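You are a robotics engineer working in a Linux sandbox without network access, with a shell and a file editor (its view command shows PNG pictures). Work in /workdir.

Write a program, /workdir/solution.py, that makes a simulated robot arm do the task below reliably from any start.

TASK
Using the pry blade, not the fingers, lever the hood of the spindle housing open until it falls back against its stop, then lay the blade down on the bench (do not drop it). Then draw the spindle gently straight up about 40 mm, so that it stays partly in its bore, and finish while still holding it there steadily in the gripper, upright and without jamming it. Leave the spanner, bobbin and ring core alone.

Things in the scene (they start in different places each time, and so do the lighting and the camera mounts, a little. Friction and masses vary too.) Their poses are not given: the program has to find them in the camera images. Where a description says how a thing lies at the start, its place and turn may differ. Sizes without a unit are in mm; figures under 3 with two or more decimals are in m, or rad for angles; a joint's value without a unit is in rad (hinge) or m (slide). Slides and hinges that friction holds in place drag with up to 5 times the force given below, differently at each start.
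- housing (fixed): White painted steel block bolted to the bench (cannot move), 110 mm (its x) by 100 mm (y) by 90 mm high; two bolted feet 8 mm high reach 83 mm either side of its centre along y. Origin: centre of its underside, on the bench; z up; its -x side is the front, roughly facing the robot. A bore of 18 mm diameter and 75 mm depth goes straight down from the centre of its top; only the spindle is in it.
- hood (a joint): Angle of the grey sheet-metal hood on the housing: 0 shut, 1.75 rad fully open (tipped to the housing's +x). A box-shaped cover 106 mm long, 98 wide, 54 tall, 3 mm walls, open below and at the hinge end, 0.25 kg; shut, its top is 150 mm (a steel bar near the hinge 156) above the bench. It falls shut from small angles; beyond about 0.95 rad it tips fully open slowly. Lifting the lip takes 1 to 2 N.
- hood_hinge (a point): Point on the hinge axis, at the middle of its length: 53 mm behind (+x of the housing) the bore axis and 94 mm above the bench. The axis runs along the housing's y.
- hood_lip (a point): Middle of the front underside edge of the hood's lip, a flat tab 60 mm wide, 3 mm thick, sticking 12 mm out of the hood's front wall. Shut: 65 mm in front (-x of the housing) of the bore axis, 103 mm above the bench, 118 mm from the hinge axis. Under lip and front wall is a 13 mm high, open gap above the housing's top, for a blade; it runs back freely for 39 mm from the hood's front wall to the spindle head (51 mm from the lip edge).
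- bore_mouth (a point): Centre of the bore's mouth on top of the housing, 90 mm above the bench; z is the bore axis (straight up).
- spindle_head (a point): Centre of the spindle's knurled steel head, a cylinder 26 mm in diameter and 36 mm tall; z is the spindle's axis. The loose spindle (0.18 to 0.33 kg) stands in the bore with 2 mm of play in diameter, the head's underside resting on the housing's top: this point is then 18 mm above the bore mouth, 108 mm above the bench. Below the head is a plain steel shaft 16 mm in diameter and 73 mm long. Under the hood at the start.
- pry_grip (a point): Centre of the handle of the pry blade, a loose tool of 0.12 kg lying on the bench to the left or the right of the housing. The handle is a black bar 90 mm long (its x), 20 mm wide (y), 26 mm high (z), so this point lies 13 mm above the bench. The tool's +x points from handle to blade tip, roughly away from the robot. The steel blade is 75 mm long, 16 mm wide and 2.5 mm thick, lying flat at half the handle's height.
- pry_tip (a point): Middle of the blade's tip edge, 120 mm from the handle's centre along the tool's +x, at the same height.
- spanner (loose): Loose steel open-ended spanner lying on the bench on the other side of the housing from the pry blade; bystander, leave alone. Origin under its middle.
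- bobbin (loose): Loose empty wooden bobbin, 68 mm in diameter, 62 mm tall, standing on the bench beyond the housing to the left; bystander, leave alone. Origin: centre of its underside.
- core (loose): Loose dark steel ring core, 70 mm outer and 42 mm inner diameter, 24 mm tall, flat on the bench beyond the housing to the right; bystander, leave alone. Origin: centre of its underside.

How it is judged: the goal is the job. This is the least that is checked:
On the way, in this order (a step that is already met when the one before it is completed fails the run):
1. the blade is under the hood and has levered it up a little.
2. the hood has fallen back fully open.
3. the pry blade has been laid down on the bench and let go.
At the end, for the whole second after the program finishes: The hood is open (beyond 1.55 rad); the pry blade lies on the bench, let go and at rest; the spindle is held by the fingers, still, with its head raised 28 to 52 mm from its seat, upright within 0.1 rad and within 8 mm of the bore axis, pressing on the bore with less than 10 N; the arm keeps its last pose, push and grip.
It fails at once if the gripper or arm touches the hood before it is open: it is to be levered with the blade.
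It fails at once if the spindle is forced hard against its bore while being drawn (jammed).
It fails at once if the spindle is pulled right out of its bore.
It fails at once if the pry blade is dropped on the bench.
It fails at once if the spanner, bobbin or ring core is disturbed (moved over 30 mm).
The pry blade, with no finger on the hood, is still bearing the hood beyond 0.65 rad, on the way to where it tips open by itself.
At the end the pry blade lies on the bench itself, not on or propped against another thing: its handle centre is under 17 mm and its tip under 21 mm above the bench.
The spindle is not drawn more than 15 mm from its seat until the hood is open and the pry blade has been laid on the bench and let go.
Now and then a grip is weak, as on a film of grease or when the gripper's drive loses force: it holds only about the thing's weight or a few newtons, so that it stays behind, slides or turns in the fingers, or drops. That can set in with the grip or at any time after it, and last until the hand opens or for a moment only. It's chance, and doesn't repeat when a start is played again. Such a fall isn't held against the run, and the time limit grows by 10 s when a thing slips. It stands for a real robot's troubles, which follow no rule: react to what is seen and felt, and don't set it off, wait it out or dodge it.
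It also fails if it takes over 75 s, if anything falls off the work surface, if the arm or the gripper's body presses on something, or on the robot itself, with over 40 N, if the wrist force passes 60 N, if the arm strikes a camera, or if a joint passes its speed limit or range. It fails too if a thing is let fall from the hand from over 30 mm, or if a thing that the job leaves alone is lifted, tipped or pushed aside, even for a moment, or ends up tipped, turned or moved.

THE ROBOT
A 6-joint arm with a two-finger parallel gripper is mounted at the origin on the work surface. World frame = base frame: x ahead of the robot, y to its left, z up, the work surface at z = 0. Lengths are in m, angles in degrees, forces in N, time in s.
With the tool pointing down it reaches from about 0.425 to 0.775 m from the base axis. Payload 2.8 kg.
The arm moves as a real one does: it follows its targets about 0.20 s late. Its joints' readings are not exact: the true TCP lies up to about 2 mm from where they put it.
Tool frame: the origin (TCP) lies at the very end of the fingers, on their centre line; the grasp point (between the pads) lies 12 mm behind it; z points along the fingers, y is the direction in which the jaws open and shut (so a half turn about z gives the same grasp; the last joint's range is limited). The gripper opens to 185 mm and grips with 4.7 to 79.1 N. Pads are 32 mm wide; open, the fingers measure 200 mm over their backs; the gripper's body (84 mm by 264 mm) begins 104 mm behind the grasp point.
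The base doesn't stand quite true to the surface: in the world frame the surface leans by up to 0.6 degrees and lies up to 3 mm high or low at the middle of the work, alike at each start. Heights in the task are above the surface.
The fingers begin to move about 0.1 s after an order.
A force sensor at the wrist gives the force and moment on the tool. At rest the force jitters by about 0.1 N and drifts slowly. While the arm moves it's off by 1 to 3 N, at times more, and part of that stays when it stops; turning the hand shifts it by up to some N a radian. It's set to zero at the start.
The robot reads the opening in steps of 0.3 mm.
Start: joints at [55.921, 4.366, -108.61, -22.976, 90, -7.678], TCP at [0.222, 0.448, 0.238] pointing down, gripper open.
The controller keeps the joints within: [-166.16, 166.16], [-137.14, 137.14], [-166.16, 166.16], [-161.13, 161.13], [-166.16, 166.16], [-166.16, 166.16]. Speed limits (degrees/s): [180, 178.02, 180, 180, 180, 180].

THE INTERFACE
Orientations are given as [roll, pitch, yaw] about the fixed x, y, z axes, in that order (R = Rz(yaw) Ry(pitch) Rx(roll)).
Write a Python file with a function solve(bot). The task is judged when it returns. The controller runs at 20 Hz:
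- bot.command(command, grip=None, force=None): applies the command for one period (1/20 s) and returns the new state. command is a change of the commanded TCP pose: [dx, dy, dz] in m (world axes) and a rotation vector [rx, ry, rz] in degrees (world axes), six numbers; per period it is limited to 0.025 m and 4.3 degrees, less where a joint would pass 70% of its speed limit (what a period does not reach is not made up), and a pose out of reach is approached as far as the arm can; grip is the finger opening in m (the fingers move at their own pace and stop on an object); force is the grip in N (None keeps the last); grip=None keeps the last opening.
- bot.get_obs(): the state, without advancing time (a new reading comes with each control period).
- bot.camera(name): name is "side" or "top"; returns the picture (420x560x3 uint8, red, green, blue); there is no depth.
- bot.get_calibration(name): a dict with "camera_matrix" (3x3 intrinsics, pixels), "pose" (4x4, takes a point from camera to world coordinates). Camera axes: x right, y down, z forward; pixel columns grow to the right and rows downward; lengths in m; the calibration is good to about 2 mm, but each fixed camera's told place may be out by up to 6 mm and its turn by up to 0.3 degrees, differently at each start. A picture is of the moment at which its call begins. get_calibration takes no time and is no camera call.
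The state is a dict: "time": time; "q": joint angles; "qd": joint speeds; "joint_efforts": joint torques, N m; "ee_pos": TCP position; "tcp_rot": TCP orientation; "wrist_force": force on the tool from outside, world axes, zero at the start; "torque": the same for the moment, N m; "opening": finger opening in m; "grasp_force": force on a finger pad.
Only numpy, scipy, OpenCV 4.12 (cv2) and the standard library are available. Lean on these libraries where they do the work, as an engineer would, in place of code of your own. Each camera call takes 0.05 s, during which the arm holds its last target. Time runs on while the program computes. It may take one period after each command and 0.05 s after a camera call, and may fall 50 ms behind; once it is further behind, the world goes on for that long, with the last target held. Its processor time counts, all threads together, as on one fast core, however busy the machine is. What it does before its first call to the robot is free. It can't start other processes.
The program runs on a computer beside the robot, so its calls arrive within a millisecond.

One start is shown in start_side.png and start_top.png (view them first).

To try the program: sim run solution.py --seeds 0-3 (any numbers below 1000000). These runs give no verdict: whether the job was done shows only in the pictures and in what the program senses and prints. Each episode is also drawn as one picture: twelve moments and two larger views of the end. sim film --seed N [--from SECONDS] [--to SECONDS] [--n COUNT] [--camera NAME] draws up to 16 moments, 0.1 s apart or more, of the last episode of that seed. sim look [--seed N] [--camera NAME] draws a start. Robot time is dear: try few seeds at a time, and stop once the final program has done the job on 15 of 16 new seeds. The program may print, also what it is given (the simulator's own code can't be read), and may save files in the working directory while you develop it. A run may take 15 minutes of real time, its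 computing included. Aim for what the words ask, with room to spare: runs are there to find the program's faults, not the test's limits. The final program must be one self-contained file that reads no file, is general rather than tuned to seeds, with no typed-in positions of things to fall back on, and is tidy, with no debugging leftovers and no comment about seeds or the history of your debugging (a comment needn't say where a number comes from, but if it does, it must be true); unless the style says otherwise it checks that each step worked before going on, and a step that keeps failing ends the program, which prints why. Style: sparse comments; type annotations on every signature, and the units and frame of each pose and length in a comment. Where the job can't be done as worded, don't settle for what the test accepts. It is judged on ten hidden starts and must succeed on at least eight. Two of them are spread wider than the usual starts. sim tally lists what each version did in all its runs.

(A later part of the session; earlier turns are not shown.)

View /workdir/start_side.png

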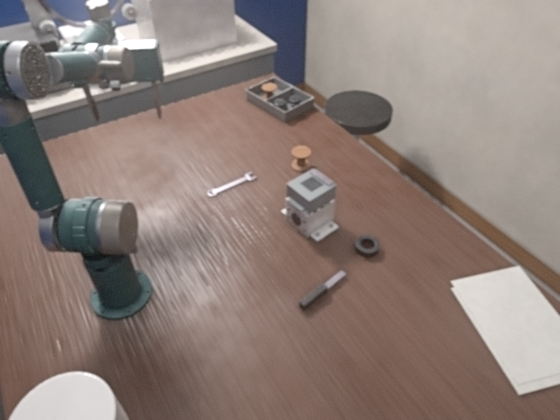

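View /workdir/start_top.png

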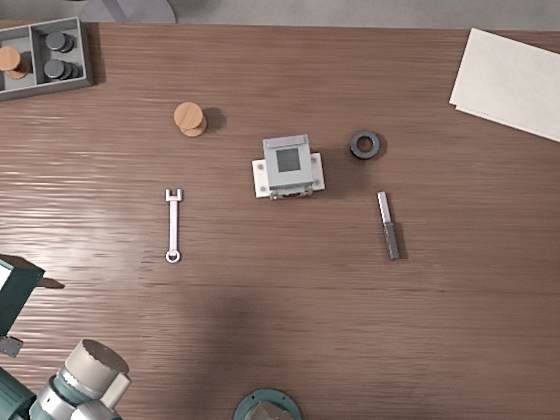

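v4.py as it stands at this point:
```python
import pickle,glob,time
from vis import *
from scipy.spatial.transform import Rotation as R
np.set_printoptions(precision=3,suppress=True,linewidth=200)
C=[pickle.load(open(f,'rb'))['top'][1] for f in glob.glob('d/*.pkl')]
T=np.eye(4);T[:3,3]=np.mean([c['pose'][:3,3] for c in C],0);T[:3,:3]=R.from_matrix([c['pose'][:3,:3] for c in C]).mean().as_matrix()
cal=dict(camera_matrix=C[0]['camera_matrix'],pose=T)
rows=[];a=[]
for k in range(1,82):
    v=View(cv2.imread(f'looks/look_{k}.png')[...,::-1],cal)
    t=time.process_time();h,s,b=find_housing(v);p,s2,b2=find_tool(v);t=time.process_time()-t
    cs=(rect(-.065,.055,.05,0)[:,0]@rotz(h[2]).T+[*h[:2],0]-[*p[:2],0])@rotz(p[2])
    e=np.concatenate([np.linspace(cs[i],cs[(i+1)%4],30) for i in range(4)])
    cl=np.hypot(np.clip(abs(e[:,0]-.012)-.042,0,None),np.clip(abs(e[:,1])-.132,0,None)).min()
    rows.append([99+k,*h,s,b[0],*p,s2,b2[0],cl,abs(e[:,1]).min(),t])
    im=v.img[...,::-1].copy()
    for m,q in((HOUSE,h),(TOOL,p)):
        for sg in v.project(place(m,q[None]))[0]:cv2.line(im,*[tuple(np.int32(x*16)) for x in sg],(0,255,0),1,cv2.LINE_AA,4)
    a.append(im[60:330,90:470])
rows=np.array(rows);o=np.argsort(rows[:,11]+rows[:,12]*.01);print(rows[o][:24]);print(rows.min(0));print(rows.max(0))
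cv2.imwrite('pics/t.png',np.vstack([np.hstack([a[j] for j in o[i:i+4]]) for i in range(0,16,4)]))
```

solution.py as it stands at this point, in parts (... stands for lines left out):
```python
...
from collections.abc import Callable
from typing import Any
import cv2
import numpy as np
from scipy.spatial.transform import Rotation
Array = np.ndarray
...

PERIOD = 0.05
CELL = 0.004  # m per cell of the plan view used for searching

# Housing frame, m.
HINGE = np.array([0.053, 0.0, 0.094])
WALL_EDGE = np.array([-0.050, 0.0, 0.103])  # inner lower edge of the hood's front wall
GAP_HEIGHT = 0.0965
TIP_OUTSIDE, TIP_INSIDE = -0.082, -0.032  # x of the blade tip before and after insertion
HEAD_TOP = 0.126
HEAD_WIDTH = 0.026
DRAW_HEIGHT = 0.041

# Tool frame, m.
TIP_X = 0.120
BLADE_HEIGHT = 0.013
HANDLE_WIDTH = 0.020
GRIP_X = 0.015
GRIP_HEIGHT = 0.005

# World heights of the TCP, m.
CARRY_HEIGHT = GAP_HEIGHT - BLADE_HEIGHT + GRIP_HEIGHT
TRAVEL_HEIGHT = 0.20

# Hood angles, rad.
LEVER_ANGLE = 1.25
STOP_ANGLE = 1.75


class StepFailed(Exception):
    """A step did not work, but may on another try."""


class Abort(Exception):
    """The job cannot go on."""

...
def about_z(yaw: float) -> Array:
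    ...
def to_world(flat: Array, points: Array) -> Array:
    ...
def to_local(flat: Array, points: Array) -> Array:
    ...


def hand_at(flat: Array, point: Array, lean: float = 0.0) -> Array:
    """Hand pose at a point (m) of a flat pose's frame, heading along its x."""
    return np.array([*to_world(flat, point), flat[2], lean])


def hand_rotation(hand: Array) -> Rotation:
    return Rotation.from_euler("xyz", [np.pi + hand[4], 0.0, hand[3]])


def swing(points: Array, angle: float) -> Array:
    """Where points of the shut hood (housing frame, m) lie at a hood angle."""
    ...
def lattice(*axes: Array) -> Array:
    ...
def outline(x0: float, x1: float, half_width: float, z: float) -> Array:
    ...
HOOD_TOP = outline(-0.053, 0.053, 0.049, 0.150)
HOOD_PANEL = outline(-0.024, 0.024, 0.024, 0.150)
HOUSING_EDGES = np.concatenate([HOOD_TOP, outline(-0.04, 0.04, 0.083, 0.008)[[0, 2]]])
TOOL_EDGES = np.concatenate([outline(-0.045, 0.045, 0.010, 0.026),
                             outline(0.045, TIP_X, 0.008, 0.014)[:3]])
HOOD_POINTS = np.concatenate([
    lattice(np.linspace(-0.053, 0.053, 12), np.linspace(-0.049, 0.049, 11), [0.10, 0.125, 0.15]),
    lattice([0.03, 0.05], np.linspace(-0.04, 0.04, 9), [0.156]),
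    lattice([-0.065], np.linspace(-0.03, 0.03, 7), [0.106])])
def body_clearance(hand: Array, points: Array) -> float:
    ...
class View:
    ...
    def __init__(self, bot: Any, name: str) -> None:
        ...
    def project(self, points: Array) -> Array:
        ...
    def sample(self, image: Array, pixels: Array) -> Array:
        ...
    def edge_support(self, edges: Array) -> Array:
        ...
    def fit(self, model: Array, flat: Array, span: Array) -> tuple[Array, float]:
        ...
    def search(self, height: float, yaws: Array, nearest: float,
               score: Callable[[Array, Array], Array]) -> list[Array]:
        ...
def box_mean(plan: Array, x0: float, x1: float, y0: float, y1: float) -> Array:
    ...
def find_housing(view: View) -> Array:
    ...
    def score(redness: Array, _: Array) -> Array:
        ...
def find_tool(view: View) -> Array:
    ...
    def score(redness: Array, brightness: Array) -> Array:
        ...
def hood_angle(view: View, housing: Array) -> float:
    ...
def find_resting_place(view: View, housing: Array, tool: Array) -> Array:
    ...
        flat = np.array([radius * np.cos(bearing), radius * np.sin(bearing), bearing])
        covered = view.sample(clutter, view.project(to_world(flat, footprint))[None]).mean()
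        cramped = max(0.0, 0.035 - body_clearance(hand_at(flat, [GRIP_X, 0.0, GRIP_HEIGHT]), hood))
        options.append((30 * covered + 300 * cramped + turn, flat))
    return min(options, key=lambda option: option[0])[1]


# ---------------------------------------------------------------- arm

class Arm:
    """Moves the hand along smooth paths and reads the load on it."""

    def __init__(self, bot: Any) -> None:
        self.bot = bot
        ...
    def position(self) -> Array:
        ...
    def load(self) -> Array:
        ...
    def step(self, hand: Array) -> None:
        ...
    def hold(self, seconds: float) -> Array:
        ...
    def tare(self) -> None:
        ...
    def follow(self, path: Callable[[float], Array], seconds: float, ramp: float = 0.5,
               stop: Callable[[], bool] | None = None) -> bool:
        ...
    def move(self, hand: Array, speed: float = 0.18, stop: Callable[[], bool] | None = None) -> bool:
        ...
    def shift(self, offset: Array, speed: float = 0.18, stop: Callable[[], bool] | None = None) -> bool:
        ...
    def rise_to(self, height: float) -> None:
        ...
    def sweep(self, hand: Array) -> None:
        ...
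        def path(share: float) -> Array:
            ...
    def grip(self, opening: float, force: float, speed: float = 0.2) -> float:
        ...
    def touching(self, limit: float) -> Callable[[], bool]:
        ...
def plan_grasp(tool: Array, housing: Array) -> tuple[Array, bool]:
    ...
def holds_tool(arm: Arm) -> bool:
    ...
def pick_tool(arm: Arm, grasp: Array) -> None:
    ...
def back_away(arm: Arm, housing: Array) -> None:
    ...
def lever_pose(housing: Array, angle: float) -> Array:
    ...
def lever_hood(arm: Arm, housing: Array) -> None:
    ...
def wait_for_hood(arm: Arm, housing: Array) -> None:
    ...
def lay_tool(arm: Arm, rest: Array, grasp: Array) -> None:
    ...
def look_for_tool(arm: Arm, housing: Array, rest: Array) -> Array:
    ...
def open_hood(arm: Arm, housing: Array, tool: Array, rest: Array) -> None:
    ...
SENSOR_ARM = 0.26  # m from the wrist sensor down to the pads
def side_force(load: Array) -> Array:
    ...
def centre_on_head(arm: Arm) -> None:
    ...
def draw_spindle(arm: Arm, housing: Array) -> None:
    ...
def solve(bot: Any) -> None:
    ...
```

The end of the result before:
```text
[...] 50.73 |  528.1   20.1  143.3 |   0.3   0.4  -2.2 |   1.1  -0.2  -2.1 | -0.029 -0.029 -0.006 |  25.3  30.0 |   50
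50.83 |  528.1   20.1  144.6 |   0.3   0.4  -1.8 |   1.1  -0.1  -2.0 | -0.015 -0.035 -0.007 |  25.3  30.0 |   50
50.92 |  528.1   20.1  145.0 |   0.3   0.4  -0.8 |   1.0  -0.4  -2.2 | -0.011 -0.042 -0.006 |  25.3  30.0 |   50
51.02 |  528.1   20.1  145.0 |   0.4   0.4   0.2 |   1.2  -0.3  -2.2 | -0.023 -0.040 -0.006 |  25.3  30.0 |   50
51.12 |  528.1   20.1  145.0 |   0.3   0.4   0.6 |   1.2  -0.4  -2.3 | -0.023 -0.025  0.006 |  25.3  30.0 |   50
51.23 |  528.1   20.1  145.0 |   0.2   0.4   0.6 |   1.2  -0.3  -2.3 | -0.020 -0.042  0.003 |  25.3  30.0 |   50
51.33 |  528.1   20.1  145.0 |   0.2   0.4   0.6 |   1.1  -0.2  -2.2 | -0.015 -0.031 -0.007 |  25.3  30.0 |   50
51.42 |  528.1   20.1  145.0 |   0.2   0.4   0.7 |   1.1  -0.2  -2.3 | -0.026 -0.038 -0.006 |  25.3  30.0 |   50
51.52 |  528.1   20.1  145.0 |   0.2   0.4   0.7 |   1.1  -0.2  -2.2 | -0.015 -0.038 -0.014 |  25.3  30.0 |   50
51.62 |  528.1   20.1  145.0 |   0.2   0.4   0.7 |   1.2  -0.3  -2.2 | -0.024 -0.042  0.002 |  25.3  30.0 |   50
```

```bash
cd /workdir; cat > v5.py <<'E'
import pickle,sys,numpy as np,cv2
rows=[]
for name in sys.argv[1:]:
    D=pickle.load(open(f'rec/{name}.pkl','rb'));p=D['log'][-1,4:7]/1000;row=[]
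    for t,n,im in [x for x in D['ims'] if x[1]=='side'][-3:-1]+[x for x in D['ims'] if x[1]=='top'][-1:]:
        c=D['cal'][n];P=c['camera_matrix']@np.linalg.inv(c['pose'])[:3];u=P@[p[0],p[1],.125,1];u=np.int32(u[:2]/u[2])
        row.append(cv2.resize(im[u[1]-32:u[1]+32,u[0]-32:u[0]+32,::-1],None,fx=8,fy=8,interpolation=cv2.INTER_CUBIC))
    rows.append(np.hstack(row))
cv2.imwrite('pics/z.png',np.vstack(rows))
E
python3 v5.py 6392
```

View /workdir/pics/z.png

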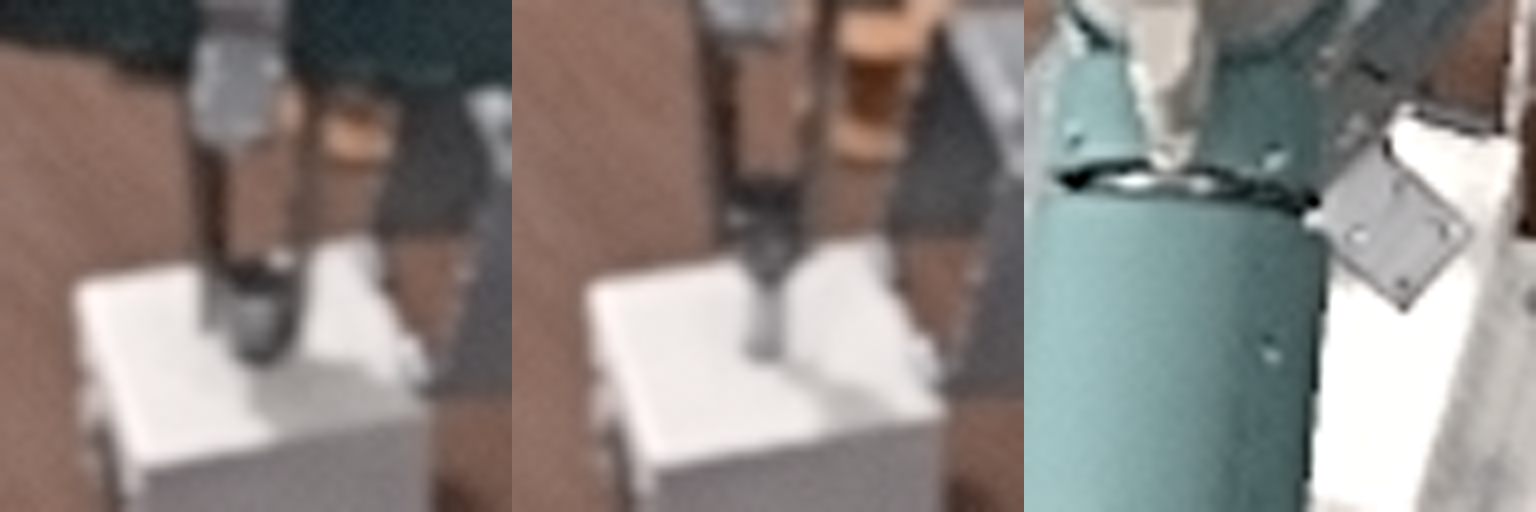

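```bash
cd /workdir; python3 - <<'E'
s=open('solution.py').read()
s=s.replace("TIP_OUTSIDE, TIP_INSIDE = -0.082, -0.032","TIP_OUTSIDE, TIP_INSIDE = -0.080, -0.032")
s=s.replace("GRIP_X = 0.015","GRIP_X = 0.010").replace("LEVER_ANGLE = 1.25\n","LEVER_STAGES = (0.0, 0.25, 0.65, 1.2)\n")
s=s.replace("GAP_HEIGHT = 0.0965\n","GAP_HEIGHT = 0.0965\nHOOD_HEIGHT = 0.150\n")
s=s.replace("BLADE_HEIGHT = 0.013\n","BLADE_HEIGHT = 0.013\nBLADE_THICKNESS = 0.0025\n")
s=s.replace("DRAW_HEIGHT = 0.041\n","DRAW_HEIGHT = 0.040\n")
s=s.replace("STOP_ANGLE = 1.75\n","STOP_ANGLE = 1.75\n\nSENSOR_ARM = 0.26  # m from the wrist sensor down to the pads\n")
i=s.index("# ---------------------------------------------------------------- arm")
s=s[:i]+'''def head_rise(before: View, after: View, housing: Array) -> float:
    """How far (m) the spindle's head has risen between two side views."""
    sight = housing[:2] - before.eye[:2]
    facing = np.array([housing[0], housing[1], np.arctan2(sight[1], sight[0])])
    patch = to_world(facing, lattice([0.0], np.linspace(-0.008, 0.008, 5), np.linspace(0.075, 0.146, 24)))
    rises = np.arange(0.0, 0.056, 0.001)
    seated = before.sample(before.features, before.project(patch)[None])
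    moved = after.sample(after.features, after.project(patch + np.outer(rises, [0, 0, 1])[:, None]))
    return float(rises[np.abs(moved - seated).mean((1, 2)).argmin()])


# ---------------------------------------------------------------- arm

class Arm:
    """Moves the hand along smooth paths and reads the load on it."""

    def __init__(self, bot: Any) -> None:
        self.bot = bot
        self.state = bot.get_obs()
        self.target = np.array([*self.state["ee_pos"], np.radians(self.state["tcp_rot"][2]), 0.0])
        self.rotation = Rotation.from_euler("xyz", self.state["tcp_rot"], degrees=True)
        self.opening = float(self.state["opening"])
        self.force = 20.0
        self.zero = np.zeros((2, 3))

    @property
    def position(self) -> Array:
        """Measured TCP position, world, m."""
        return np.asarray(self.state["ee_pos"])

    @property
    def wrench(self) -> Array:
        """Rows of force (N) and moment (N m) since the last tare, world axes."""
        return np.array([self.state["wrist_force"], self.state["torque"]]) - self.zero

    @property
    def side_force(self) -> Array:
        """Level force on the pads (N, world x and y), from the moment: the quieter signal."""
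        return np.array([-self.wrench[1, 1], self.wrench[1, 0]]) / SENSOR_ARM

    def holds(self, width: float) -> bool:
        return width - 0.004 < self.state["opening"] < width + 0.012

    def holds_firmly(self, width: float) -> bool:
        return self.holds(width) and self.state["grasp_force"] > 0.5 * self.force

    def touching(self, limit: float) -> bool:
        """Whether the force has changed by more than `limit` N since the tare."""
        return bool(np.linalg.norm(self.wrench[0]) > limit)

    def step(self, hand: Array) -> None:
        rotation = hand_rotation(hand)
        turn = (rotation * self.rotation.inv()).as_rotvec(degrees=True)
        self.state = self.bot.command([*(hand - self.target)[:3], *turn], self.opening, self.force)
        self.target, self.rotation = np.array(hand), rotation

    def give_way(self, rise: float = 0.0) -> None:
        """One period of yielding to the side force while rising by `rise` m."""
        self.step(self.target + [*np.clip(4e-5 * self.side_force, -6e-4, 6e-4), rise, 0.0, 0.0])

    def hold(self, seconds: float) -> None:
        for _ in range(round(seconds / PERIOD)):
            self.step(self.target)

    def settle(self) -> None:
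        """Waits for the arm to stop in free air, makes up any shortfall and tares the sensor."""
        for _ in range(20):
            before = self.position
            self.step(self.target)
            if np.linalg.norm(self.position - before) < 0.0005:
                break
        if np.linalg.norm(self.position - self.target[:3]) > 0.006:
            goal, self.target = self.target, np.array([*self.position, *self.target[3:]])
            self.move(goal)
            self.hold(0.4)
        readings = []
        for _ in range(3):
            self.step(self.target)
            readings.append(self.wrench)
        self.zero = self.zero + np.mean(readings, 0)

    def follow(self, path: Callable[[float], Array], seconds: float, ramp: float = 0.35,
               stop: Callable[[], bool] | None = None) -> bool:
        """Runs along path(0..1), speeding up and slowing down over `ramp` of the time each.

        Returns False, with the target put back where the hand is, if `stop` fires.
        """
        count = max(2, int(np.ceil(seconds / PERIOD)))
        phase = (np.arange(count) + 0.5) / count
        speed = np.sin(np.pi / 2 * np.clip(np.minimum(phase, 1 - phase) / ramp, 0, 1))
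        for share in [*np.cumsum(speed) / speed.sum(), *[1.0] * (4 if stop else 0)]:
            self.step(path(share))
            if stop and stop():
                self.step(np.array([*self.position, *self.target[3:]]))
                return False
        return True

    def move(self, hand: Array, speed: float = 0.2, stop: Callable[[], bool] | None = None) -> bool:
        """Straight move at a mean speed in m/s."""
        start, change = self.target, hand - self.target
        seconds = max(np.linalg.norm(change[:3]) / speed, abs(change[3:]).max(), 0.35)
        return self.follow(lambda share: start + share * change, seconds, 0.35 if speed > 0.05 else 0.1, stop)

    def move_to_height(self, z: float, speed: float = 0.2, stop: Callable[[], bool] | None = None) -> bool:
        return self.move(at_height(self.target, z), speed, stop)

    def sweep(self, hand: Array) -> None:
        """Free move that curves around the base."""
        start, end = (np.array([np.hypot(p[0], p[1]), np.arctan2(p[1], p[0]), *p[2:]])
                      for p in (self.target, hand))

        def path(share: float) -> Array:
            radius, bearing, *rest = start + share * (end - start)
            return np.array([radius * np.cos(bearing), radius * np.sin(bearing), *rest])

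        _, bearing, _, yaw, lean = end - start
        self.follow(path, max(0.5, np.linalg.norm(hand[:3] - self.target[:3]) / 0.28,
                              np.hypot(yaw, lean), abs(bearing) * 1.4, abs(yaw - bearing) / 1.3))

    def grip(self, opening: float, force: float, speed: float = 0.2) -> None:
        """Drives the fingers at up to `speed` (m/s) until they stop."""
        self.force = force
        self.opening = float(self.state["opening"])
        readings: list[float] = []
        while len(readings) < 5 or (np.ptp(readings[-3:]) > 0.0004 and len(readings) < 80):
            self.opening += float(np.clip(opening - self.opening, -speed * PERIOD, speed * PERIOD))
            self.step(self.target)
            readings.append(self.state["opening"])
        self.opening = opening


# ---------------------------------------------------------------- the pry blade

def plan_grasp(tool: Array, housing: Array) -> tuple[Array, bool]:
    """A hand pose on the handle whose body clears the hood, and whether it suits levering."""
    hood = to_world(housing, HOOD_POINTS)
    upright = hand_at(tool, [GRIP_X, 0.0, GRIP_HEIGHT])
    if body_clearance(upright, hood) > 0.022:
        return upright, True
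    away = np.sign(to_local(tool, [housing[0], housing[1], 0.0])[1])
    options = [hand_at(tool, [x, 0.0, GRIP_HEIGHT + 0.018 * lean], away * lean)
               for lean in (0.0, 0.12, 0.24, 0.35) for x in (GRIP_X, -0.008, -0.025)]
    hand = max(options, key=lambda option: min(body_clearance(option, hood), 0.022))
    if body_clearance(hand, hood) < 0.008:
        raise Abort("the pry blade lies too close to the hood to be gripped")
    return hand, False


def set_down(arm: Arm, place: Array) -> None:
    """Lowers the tool onto the bench and lets go; a light grip lets it settle flat if it has turned."""
    arm.force = 8.0
    for _ in range(8):
        if arm.move_to_height(min(arm.target[2], place[2] + 0.012), 0.09, lambda: arm.wrench[0, 2] > 6.0):
            break
        if arm.target[2] < place[2] + 0.016:
            break
        arm.move(arm.target - [*about_z(place[3]) @ [0.012, 0.0, 0.0], 0.0, 0.0], 0.04)
    else:
        raise Abort("the pry blade cannot be lowered to the bench")
    if arm.move_to_height(place[2] - 0.012, 0.009, lambda: arm.wrench[0, 2] > 3.5):
        raise Abort("no bench was felt under the pry blade")
    print("laid", arm.position, place)
    arm.grip(0.055, 8.0, 0.1)


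def pick_tool(arm: Arm, grasp: Array) -> None:
    """Grips the handle at a hand pose and lifts the tool to carrying height."""
    arm.opening = 0.06
    arm.sweep(at_height(grasp, TRAVEL_HEIGHT))
    arm.move_to_height(grasp[2] + 0.033)
    arm.settle()
    for _ in range(3):
        if not arm.move(grasp, 0.035, lambda: arm.touching(6.0)):
            arm.move_to_height(arm.target[2] + 0.002)
            if arm.target[2] > grasp[2] + 0.010:
                raise StepFailed("the fingers met something above the handle")
        arm.grip(0.0, 15.0, 0.08)
        arm.grip(0.0, 60.0)
        if not arm.holds(HANDLE_WIDTH):
            raise StepFailed("the fingers missed the handle")
        if arm.move_to_height(CARRY_HEIGHT, 0.11, lambda: not arm.holds_firmly(HANDLE_WIDTH)):
            return
        if not arm.holds(HANDLE_WIDTH):
            raise StepFailed("the pry blade stayed behind")
        print("The grip on the pry blade is weak: gripping again.")
        set_down(arm, grasp)
    raise StepFailed("the grip on the pry blade stays weak")


def blade_at(housing: Array, x: float, z: float) -> Array:
    """Hand pose that puts the middle of the level blade's tip at x, z of the housing frame (m)."""
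    return hand_at(housing, [x - TIP_X + GRIP_X, 0.0, z - BLADE_HEIGHT + GRIP_HEIGHT])


def back_away(arm: Arm, housing: Array) -> None:
    """Draws the tool straight back until its tip is in front of the hood's lip."""
    reach = to_local(housing, arm.target[:3])[0] + TIP_X - GRIP_X - TIP_OUTSIDE
    distance = min(reach, np.hypot(*arm.target[:2]) - 0.25)
    if distance > 0.002:
        arm.move(arm.target - [*about_z(housing[2]) @ [distance, 0.0, 0.0], 0.0, 0.0])


def check_tool(arm: Arm) -> None:
    if not arm.holds_firmly(HANDLE_WIDTH):
        raise StepFailed("the grip on the pry blade gave way")


def feel_blade_height(arm: Arm, housing: Array) -> float:
    """Touches the hood's top with the tip; returns how much higher (m) than planned the hand must go."""
    resting = HOOD_HEIGHT + BLADE_THICKNESS / 2
    back_away(arm, housing)
    arm.move(blade_at(housing, TIP_OUTSIDE, resting + 0.010), 0.24)
    check_tool(arm)
    arm.move(blade_at(housing, -0.036, resting + 0.010), 0.08)
    arm.settle()
    check_tool(arm)
    pitch_axis = about_z(housing[2])[:, 1]
    if arm.move(blade_at(housing, -0.036, resting - 0.009), 0.007, lambda: arm.wrench[1] @ pitch_axis < -0.1):
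        raise StepFailed("the blade has turned in the fingers")
    offset = arm.target[2] - blade_at(housing, 0.0, resting)[2]
    print("offset", offset)
    arm.move_to_height(arm.target[2] + 0.008, 0.06)
    if offset > 0.008:
        raise StepFailed("the blade has turned in the fingers")
    return float(offset)


def lever_hood(arm: Arm, housing: Array) -> None:
    """Slides the blade into the gap and carries the hood's front wall along its arc."""
    offset = feel_blade_height(arm, housing)

    def carrying(angle: float) -> Array:
        x, _, z = swing(WALL_EDGE, angle)
        return blade_at(housing, x + TIP_INSIDE - WALL_EDGE[0], z - BLADE_THICKNESS / 2 + offset)

    def trouble() -> bool:
        return arm.touching(6.0) or not arm.holds_firmly(HANDLE_WIDTH)

    back_away(arm, housing)
    arm.hold(0.15)
    arm.move(blade_at(housing, TIP_OUTSIDE, GAP_HEIGHT + offset), 0.11)
    arm.settle()
    if not arm.move(blade_at(housing, TIP_INSIDE, GAP_HEIGHT + offset), 0.025, trouble):
        raise StepFailed("the blade did not enter the gap")
    arm.move(carrying(0.0), 0.03)
    for low, high in zip(LEVER_STAGES, LEVER_STAGES[1:]):
        if not arm.follow(lambda share: carrying(low + share * (high - low)), 2.3 * (high - low), stop=trouble):
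            raise StepFailed("the blade caught or slipped while levering")
        angle = hood_angle(View(arm.bot, "top"), housing)
        print("lever", high, angle)
        if angle < high - 0.15:
            raise StepFailed("the hood did not follow the blade")


def wait_for_hood(arm: Arm, housing: Array) -> None:
    """Watches the hood until it rests against its stop."""
    for _ in range(20):
        angle = hood_angle(View(arm.bot, "top"), housing)
        print("wait", angle)
        if angle > STOP_ANGLE - 0.1:
            return
        if angle < 0.5:
            break
        arm.hold(0.25)
    raise StepFailed("the hood did not fall open")


def lay_tool(arm: Arm, housing: Array, rest: Array, grasp: Array) -> None:
    """Carries the tool round the housing to a flat pose and sets it down as it was gripped."""
    place = hand_at(rest, [GRIP_X, 0.0, grasp[2]], grasp[4])
    back_away(arm, housing)
    x, y, z = to_local(housing, arm.target[:3])
    if abs(y) < 0.1:
        side = np.sign(to_local(housing, place[:3])[1])
        arm.move(np.array([*to_world(housing, [x, 0.13 * side, z]), *arm.target[3:]]), 0.24)
    arm.sweep(at_height(place, CARRY_HEIGHT))
    arm.settle()
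    if not arm.holds(HANDLE_WIDTH):
        raise StepFailed("the pry blade slipped out of the fingers")
    set_down(arm, place)


def look_for_tool(arm: Arm, rest: Array) -> Array:
    """Swings the open hand out of the top camera's way and finds the tool again."""
    arm.opening = 0.06
    arm.move_to_height(TRAVEL_HEIGHT)
    bearing = 1.15 * np.sign(rest[1])
    arm.sweep(np.array([0.45 * np.cos(bearing), 0.45 * np.sin(bearing), TRAVEL_HEIGHT, bearing, 0.0]))
    arm.hold(0.1)
    return find_tool(View(arm.bot, "top"))


def open_hood(arm: Arm, housing: Array, tool: Array, rest: Array) -> None:
    """Ends with the hood open and the tool let go on the bench."""
    is_open = False
    grasp = arm.target
    for attempt in range(5):
        try:
            if arm.holds(HANDLE_WIDTH):
                lay_tool(arm, housing, rest, grasp)
            if attempt:
                tool = look_for_tool(arm, rest)
            if is_open:
                return
            grasp, suits_levering = plan_grasp(tool, housing)
            pick_tool(arm, grasp)
            if not suits_levering:
                print("Moving the pry blade clear of the hood first.")
                continue
            lever_hood(arm, housing)
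            back_away(arm, housing)
            wait_for_hood(arm, housing)
            is_open = True
            lay_tool(arm, housing, rest, grasp)
            return
        except StepFailed as failure:
            print(f"Trying again: {failure}.")
    if arm.holds(HANDLE_WIDTH):
        lay_tool(arm, housing, rest, grasp)
    raise Abort("the hood was not opened and the pry blade put away")


# ---------------------------------------------------------------- the spindle

def centre_on_head(arm: Arm) -> None:
    """Closes lightly on the head, giving way sideways until both pads bear equally."""
    arm.settle()
    arm.force, arm.opening = 6.0, float(arm.state["opening"])
    calm = 0
    for _ in range(100):
        arm.opening = max(0.0, arm.opening - 0.05 * PERIOD)
        arm.give_way()
        if arm.state["opening"] < HEAD_WIDTH - 0.004:
            raise StepFailed("the fingers missed the spindle's head")
        balanced = arm.state["opening"] < HEAD_WIDTH + 0.001 and np.linalg.norm(arm.side_force) < 1.5
        calm = calm + 1 if balanced else 0
        if calm == 3:
            arm.opening = 0.0
            print("centred", arm.position)
            return
    raise StepFailed("the fingers did not centre on the spindle's head")


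def straddle_head(arm: Arm) -> None:
    """Opens the fingers and lowers them on either side of the seated head."""
    arm.grip(0.06, 10.0)
    arm.settle()
    if not arm.move_to_height(HEAD_TOP - 0.022, 0.04, lambda: arm.touching(6.0)):
        arm.move_to_height(HEAD_TOP + 0.015)
        raise StepFailed("the fingers met something above the spindle")


def lift_spindle(arm: Arm, housing_from_side: Array) -> None:
    """Draws the centred spindle, yielding to the bore, and checks that it came along and stays."""
    arm.force = 35.0
    for _ in range(6):
        arm.give_way()
    seated = View(arm.bot, "side")
    count = 50
    for rise in [*np.diff(np.sin(np.linspace(0, np.pi / 2, count + 1)) ** 2) * DRAW_HEIGHT, *[0.0] * 10]:
        arm.give_way(rise)
        if not arm.holds_firmly(HEAD_WIDTH):
            raise StepFailed("the grip on the spindle gave way")
        if arm.touching(12.0):
            raise StepFailed("the spindle binds in its bore")
    arm.hold(0.8)
    rise = head_rise(seated, View(arm.bot, "side"), housing_from_side)
    print("end", rise, arm.wrench.ravel(), housing_from_side)
    if not arm.holds_firmly(HEAD_WIDTH):
        raise StepFailed("the spindle slid in the fingers")


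def reseat_spindle(arm: Arm) -> None:
    """Lowers a spindle that is still in the fingers back onto its seat."""
    arm.force = 8.0
    while arm.holds(HEAD_WIDTH) and arm.wrench[0, 2] < 3.0 and arm.target[2] > HEAD_TOP - 0.022:
        arm.give_way(-0.02 * PERIOD)


def draw_spindle(arm: Arm, housing: Array, housing_from_side: Array, side_eye: Array) -> None:
    """Centres on the head in two directions; the second lets the side camera see between the fingers."""
    sight = np.arctan2(housing[1] - side_eye[1], housing[0] - side_eye[0])
    arm.opening = 0.06
    arm.move_to_height(max(arm.target[2], 0.165))
    arm.sweep(np.array([housing[0], housing[1], 0.165, sight - 1.4, 0.0]))
    arm.move_to_height(HEAD_TOP + 0.014)
    for _ in range(4):
        try:
            straddle_head(arm)
            if abs(arm.target[3] - sight) > 0.1:
                centre_on_head(arm)
                arm.grip(0.06, 10.0)
                arm.move(np.array([*arm.target[:3], sight, 0.0]))
            centre_on_head(arm)
            lift_spindle(arm, housing_from_side)
            return
        except StepFailed as failure:
            print(f"Trying again: {failure}.")
            reseat_spindle(arm)
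    raise Abort("the spindle could not be drawn")


def solve(bot: Any) -> None:
    arm = Arm(bot)
    try:
        top, side = View(bot, "top"), View(bot, "side")
        housing, tool = find_housing(top), find_tool(top)
        # The cameras disagree by some mm, so side views use the housing as that camera sees it.
        housing_from_side, _ = side.fit(np.concatenate([HOOD_TOP, HOOD_PANEL]), housing,
                                        np.array([0.024, 0.024, 0.01]))
        rest = find_resting_place(top, housing, tool)
        print(housing, tool, rest)
        open_hood(arm, housing, tool, rest)
        draw_spindle(arm, housing, housing_from_side, side.eye)
        print("Done: the hood is open, the pry blade is on the bench and the spindle is held drawn.")
    except (Abort, StepFailed) as failure:
        print(f"Stopped: {failure}.")
'''
s=s.replace('''def hand_rotation(''','''def at_height(hand: Array, z: float) -> Array:
    return np.array([hand[0], hand[1], z, hand[3], hand[4]])


def hand_rotation(''')
open('solution.py','w').write(s)
E
cat > v4.py <<'E'
import pickle,glob,time
from solution import *
np.set_printoptions(precision=3,suppress=True,linewidth=200)
C=[pickle.load(open(f,'rb'))['top'] for f in sorted(glob.glob('d/*.pkl'))]
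T=np.eye(4);T[:3,3]=np.mean([c[1]['pose'][:3,3] for c in C],0);T[:3,:3]=Rotation.from_matrix([c[1]['pose'][:3,:3] for c in C]).mean().as_matrix()
cal=dict(camera_matrix=C[0][1]['camera_matrix'],pose=T)
class B:
    def __init__(s,i,c):s.i=i;s.c=c
    def camera(s,n):return s.i
    def get_calibration(s,n):return s.c
if __name__=='__main__':
  rows=[];a=[]
  for k,(im,c) in enumerate([(cv2.imread(f'looks/look_{k}.png')[...,::-1],cal) for k in range(1,82)]+C):
    v=View(B(im,c),'top');h=find_housing(v);p=find_tool(v);r=find_resting_place(v,h,p);g,ok=plan_grasp(p,h)
    sh=v.edge_support(to_world(h,HOUSING_EDGES)[None])[0];st=v.edge_support(to_world(p,TOOL_EDGES)[None])[0]
    rows.append([100+k,*h,sh,*p,st,body_clearance(g,to_world(h,HOOD_POINTS)),to_local(p,g[:3])[0],g[4],ok,hood_angle(v,h),np.hypot(*blade_at(h,TIP_OUTSIDE,0)[:2])])
    im=im[...,::-1].copy()
    for m,q,col in((HOUSING_EDGES,h,(0,255,0)),(TOOL_EDGES,p,(0,255,0)),(TOOL_EDGES,r,(255,0,0))):
        for sg in v.project(to_world(q,m)):cv2.line(im,*[tuple(np.int32(x*16)) for x in sg],col,1,cv2.LINE_AA,4)
    a.append(cv2.resize(im[60:330,90:470],None,fx=.5,fy=.5,interpolation=cv2.INTER_AREA))
  rows=np.array(rows);print(rows[rows[:,12]==0]);print(rows.min(0));print(rows.max(0));print(rows[np.argsort(rows[:,-1])[:6]])
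  cv2.imwrite('pics/t.png',np.vstack([np.hstack(a[i:i+9]) for i in range(0,90,9)]))
E
python3 v4.py
```

View /workdir/pics/t.png

```text
[[101.      0.646  -0.032   0.032   0.651   0.557   0.141  -0.003   0.751   0.024   0.01   -0.24    0.      0.      0.458]
 [110.      0.514   0.063  -0.005   0.688   0.534   0.209  -0.511   0.77    0.022  -0.025  -0.35    0.      0.      0.331]
 [112.      0.538  -0.048  -0.315   0.678   0.472  -0.189   0.307   0.836   0.023  -0.008   0.35    0.      0.      0.358]
 [113.      0.647  -0.036   0.078   0.705   0.542  -0.189  -0.052   0.718   0.023  -0.025   0.      0.      0.      0.46 ]
 [114.      0.632   0.024   0.089   0.651   0.565  -0.16   -0.384   0.766   0.028   0.01    0.24    0.      0.      0.443]
 [115.      0.53   -0.039   0.194   0.709   0.569   0.168  -0.317   0.797   0.023  -0.025  -0.      0.      0.      0.352]
 [122.      0.541   0.023  -0.158   0.656   0.561  -0.142   0.309   0.743   0.026  -0.008   0.35    0.      0.      0.357]
 [123.      0.554   0.009  -0.203   0.761   0.572  -0.119  -0.177   0.817   0.008   0.01    0.35    0.      0.      0.371]
 [131.      0.601  -0.06   -0.225   0.743   0.555   0.113   0.005   0.819   0.033   0.01   -0.35    0.      0.      0.416]
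 [133.      0.558   0.043   0.047   0.652   0.501  -0.139  -0.033   0.719   0.029   0.01    0.24    0.      0.025   0.37 ]
 [134.      0.533  -0.023   0.173   0.721   0.456  -0.162  -0.242   0.711   0.015   0.01    0.35    0.      0.      0.351]
 [135.      0.529   0.003   0.314   0.762   0.489  -0.151  -0.204   0.749   0.016   0.01    0.35    0.      0.      0.353]
 [136.      0.61   -0.018  -0.073   0.652   0.522  -0.204  -0.222   0.753   0.029   0.01    0.12    0.      0.      0.421]
 [139.      0.528  -0.041  -0.292   0.665   0.413  -0.151   0.115   0.772   0.026  -0.008   0.      0.      0.025   0.347]
 [141.      0.528  -0.038  -0.189   0.633   0.467   0.131  -0.147   0.778   0.027   0.01   -0.35    0.      0.      0.342]
 [145.      0.496  -0.048  -0.168   0.731   0.525   0.152  -0.284   0.877   0.031   0.01   -0.12    0.      0.      0.309]
 [150.      0.56    0.13   -0.116   0.689   0.433   0.271   0.416   0.857   0.024  -0.025  -0.24    0.      0.      0.401]
 [161.      0.599  -0.053  -0.116   0.774   0.512  -0.21    0.1     0.823   0.023  -0.025   0.12    0.      0.      0.412]
 [169.      0.569  -0.047   0.125   0.724   0.527  -0.243   0.354   0.746   0.027  -0.025   0.      0.      0.      0.387]
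 [172.      0.521  -0.002  -0.109   0.687   0.426   0.183   0.249   0.827   0.023   0.01   -0.12    0.      0.      0.333]
 [173.      0.51    0.075  -0.026   0.697   0.427   0.235   0.496   0.794   0.032   0.01   -0.35    0.      0.      0.33 ]
 [179.      0.547  -0.032  -0.246   0.757   0.476  -0.174  -0.289   0.768   0.025   0.01    0.35    0.      0.      0.363]
 [190.      0.548  -0.128  -0.225   0.75    0.496  -0.283  -0.416   0.721   0.029   0.01    0.35    0.      0.      0.373]]
[100.      0.476  -0.166  -0.315   0.593   0.3    -0.36   -0.776   0.625   0.008  -0.025  -0.35    0.      0.      0.291]
[196.      0.686   0.161   0.33    0.873   0.572   0.351   0.798   0.926   0.315   0.01    0.35    1.      1.15    0.502]
[[148.      0.478  -0.001   0.126   0.766   0.396  -0.262   0.549   0.754   0.09    0.01    0.      1.      0.      0.291]
 [188.      0.494  -0.019  -0.173   0.747   0.475  -0.241  -0.349   0.818   0.037   0.01    0.      1.      0.      0.307]
 [145.      0.496  -0.048  -0.168   0.731   0.525   0.152  -0.284   0.877   0.031   0.01   -0.12    0.      0.      0.309]
 [156.      0.499  -0.101  -0.199   0.808   0.465   0.144  -0.332   0.881   0.047   0.01    0.      1.      0.      0.319]
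 [147.      0.509   0.004   0.058   0.772   0.374  -0.323  -0.776   0.763   0.159   0.01    0.      1.      0.      0.319]
 [192.      0.508   0.025   0.168   0.788   0.43    0.253  -0.324   0.844   0.048   0.01    0.      1.      0.      0.321]]
```

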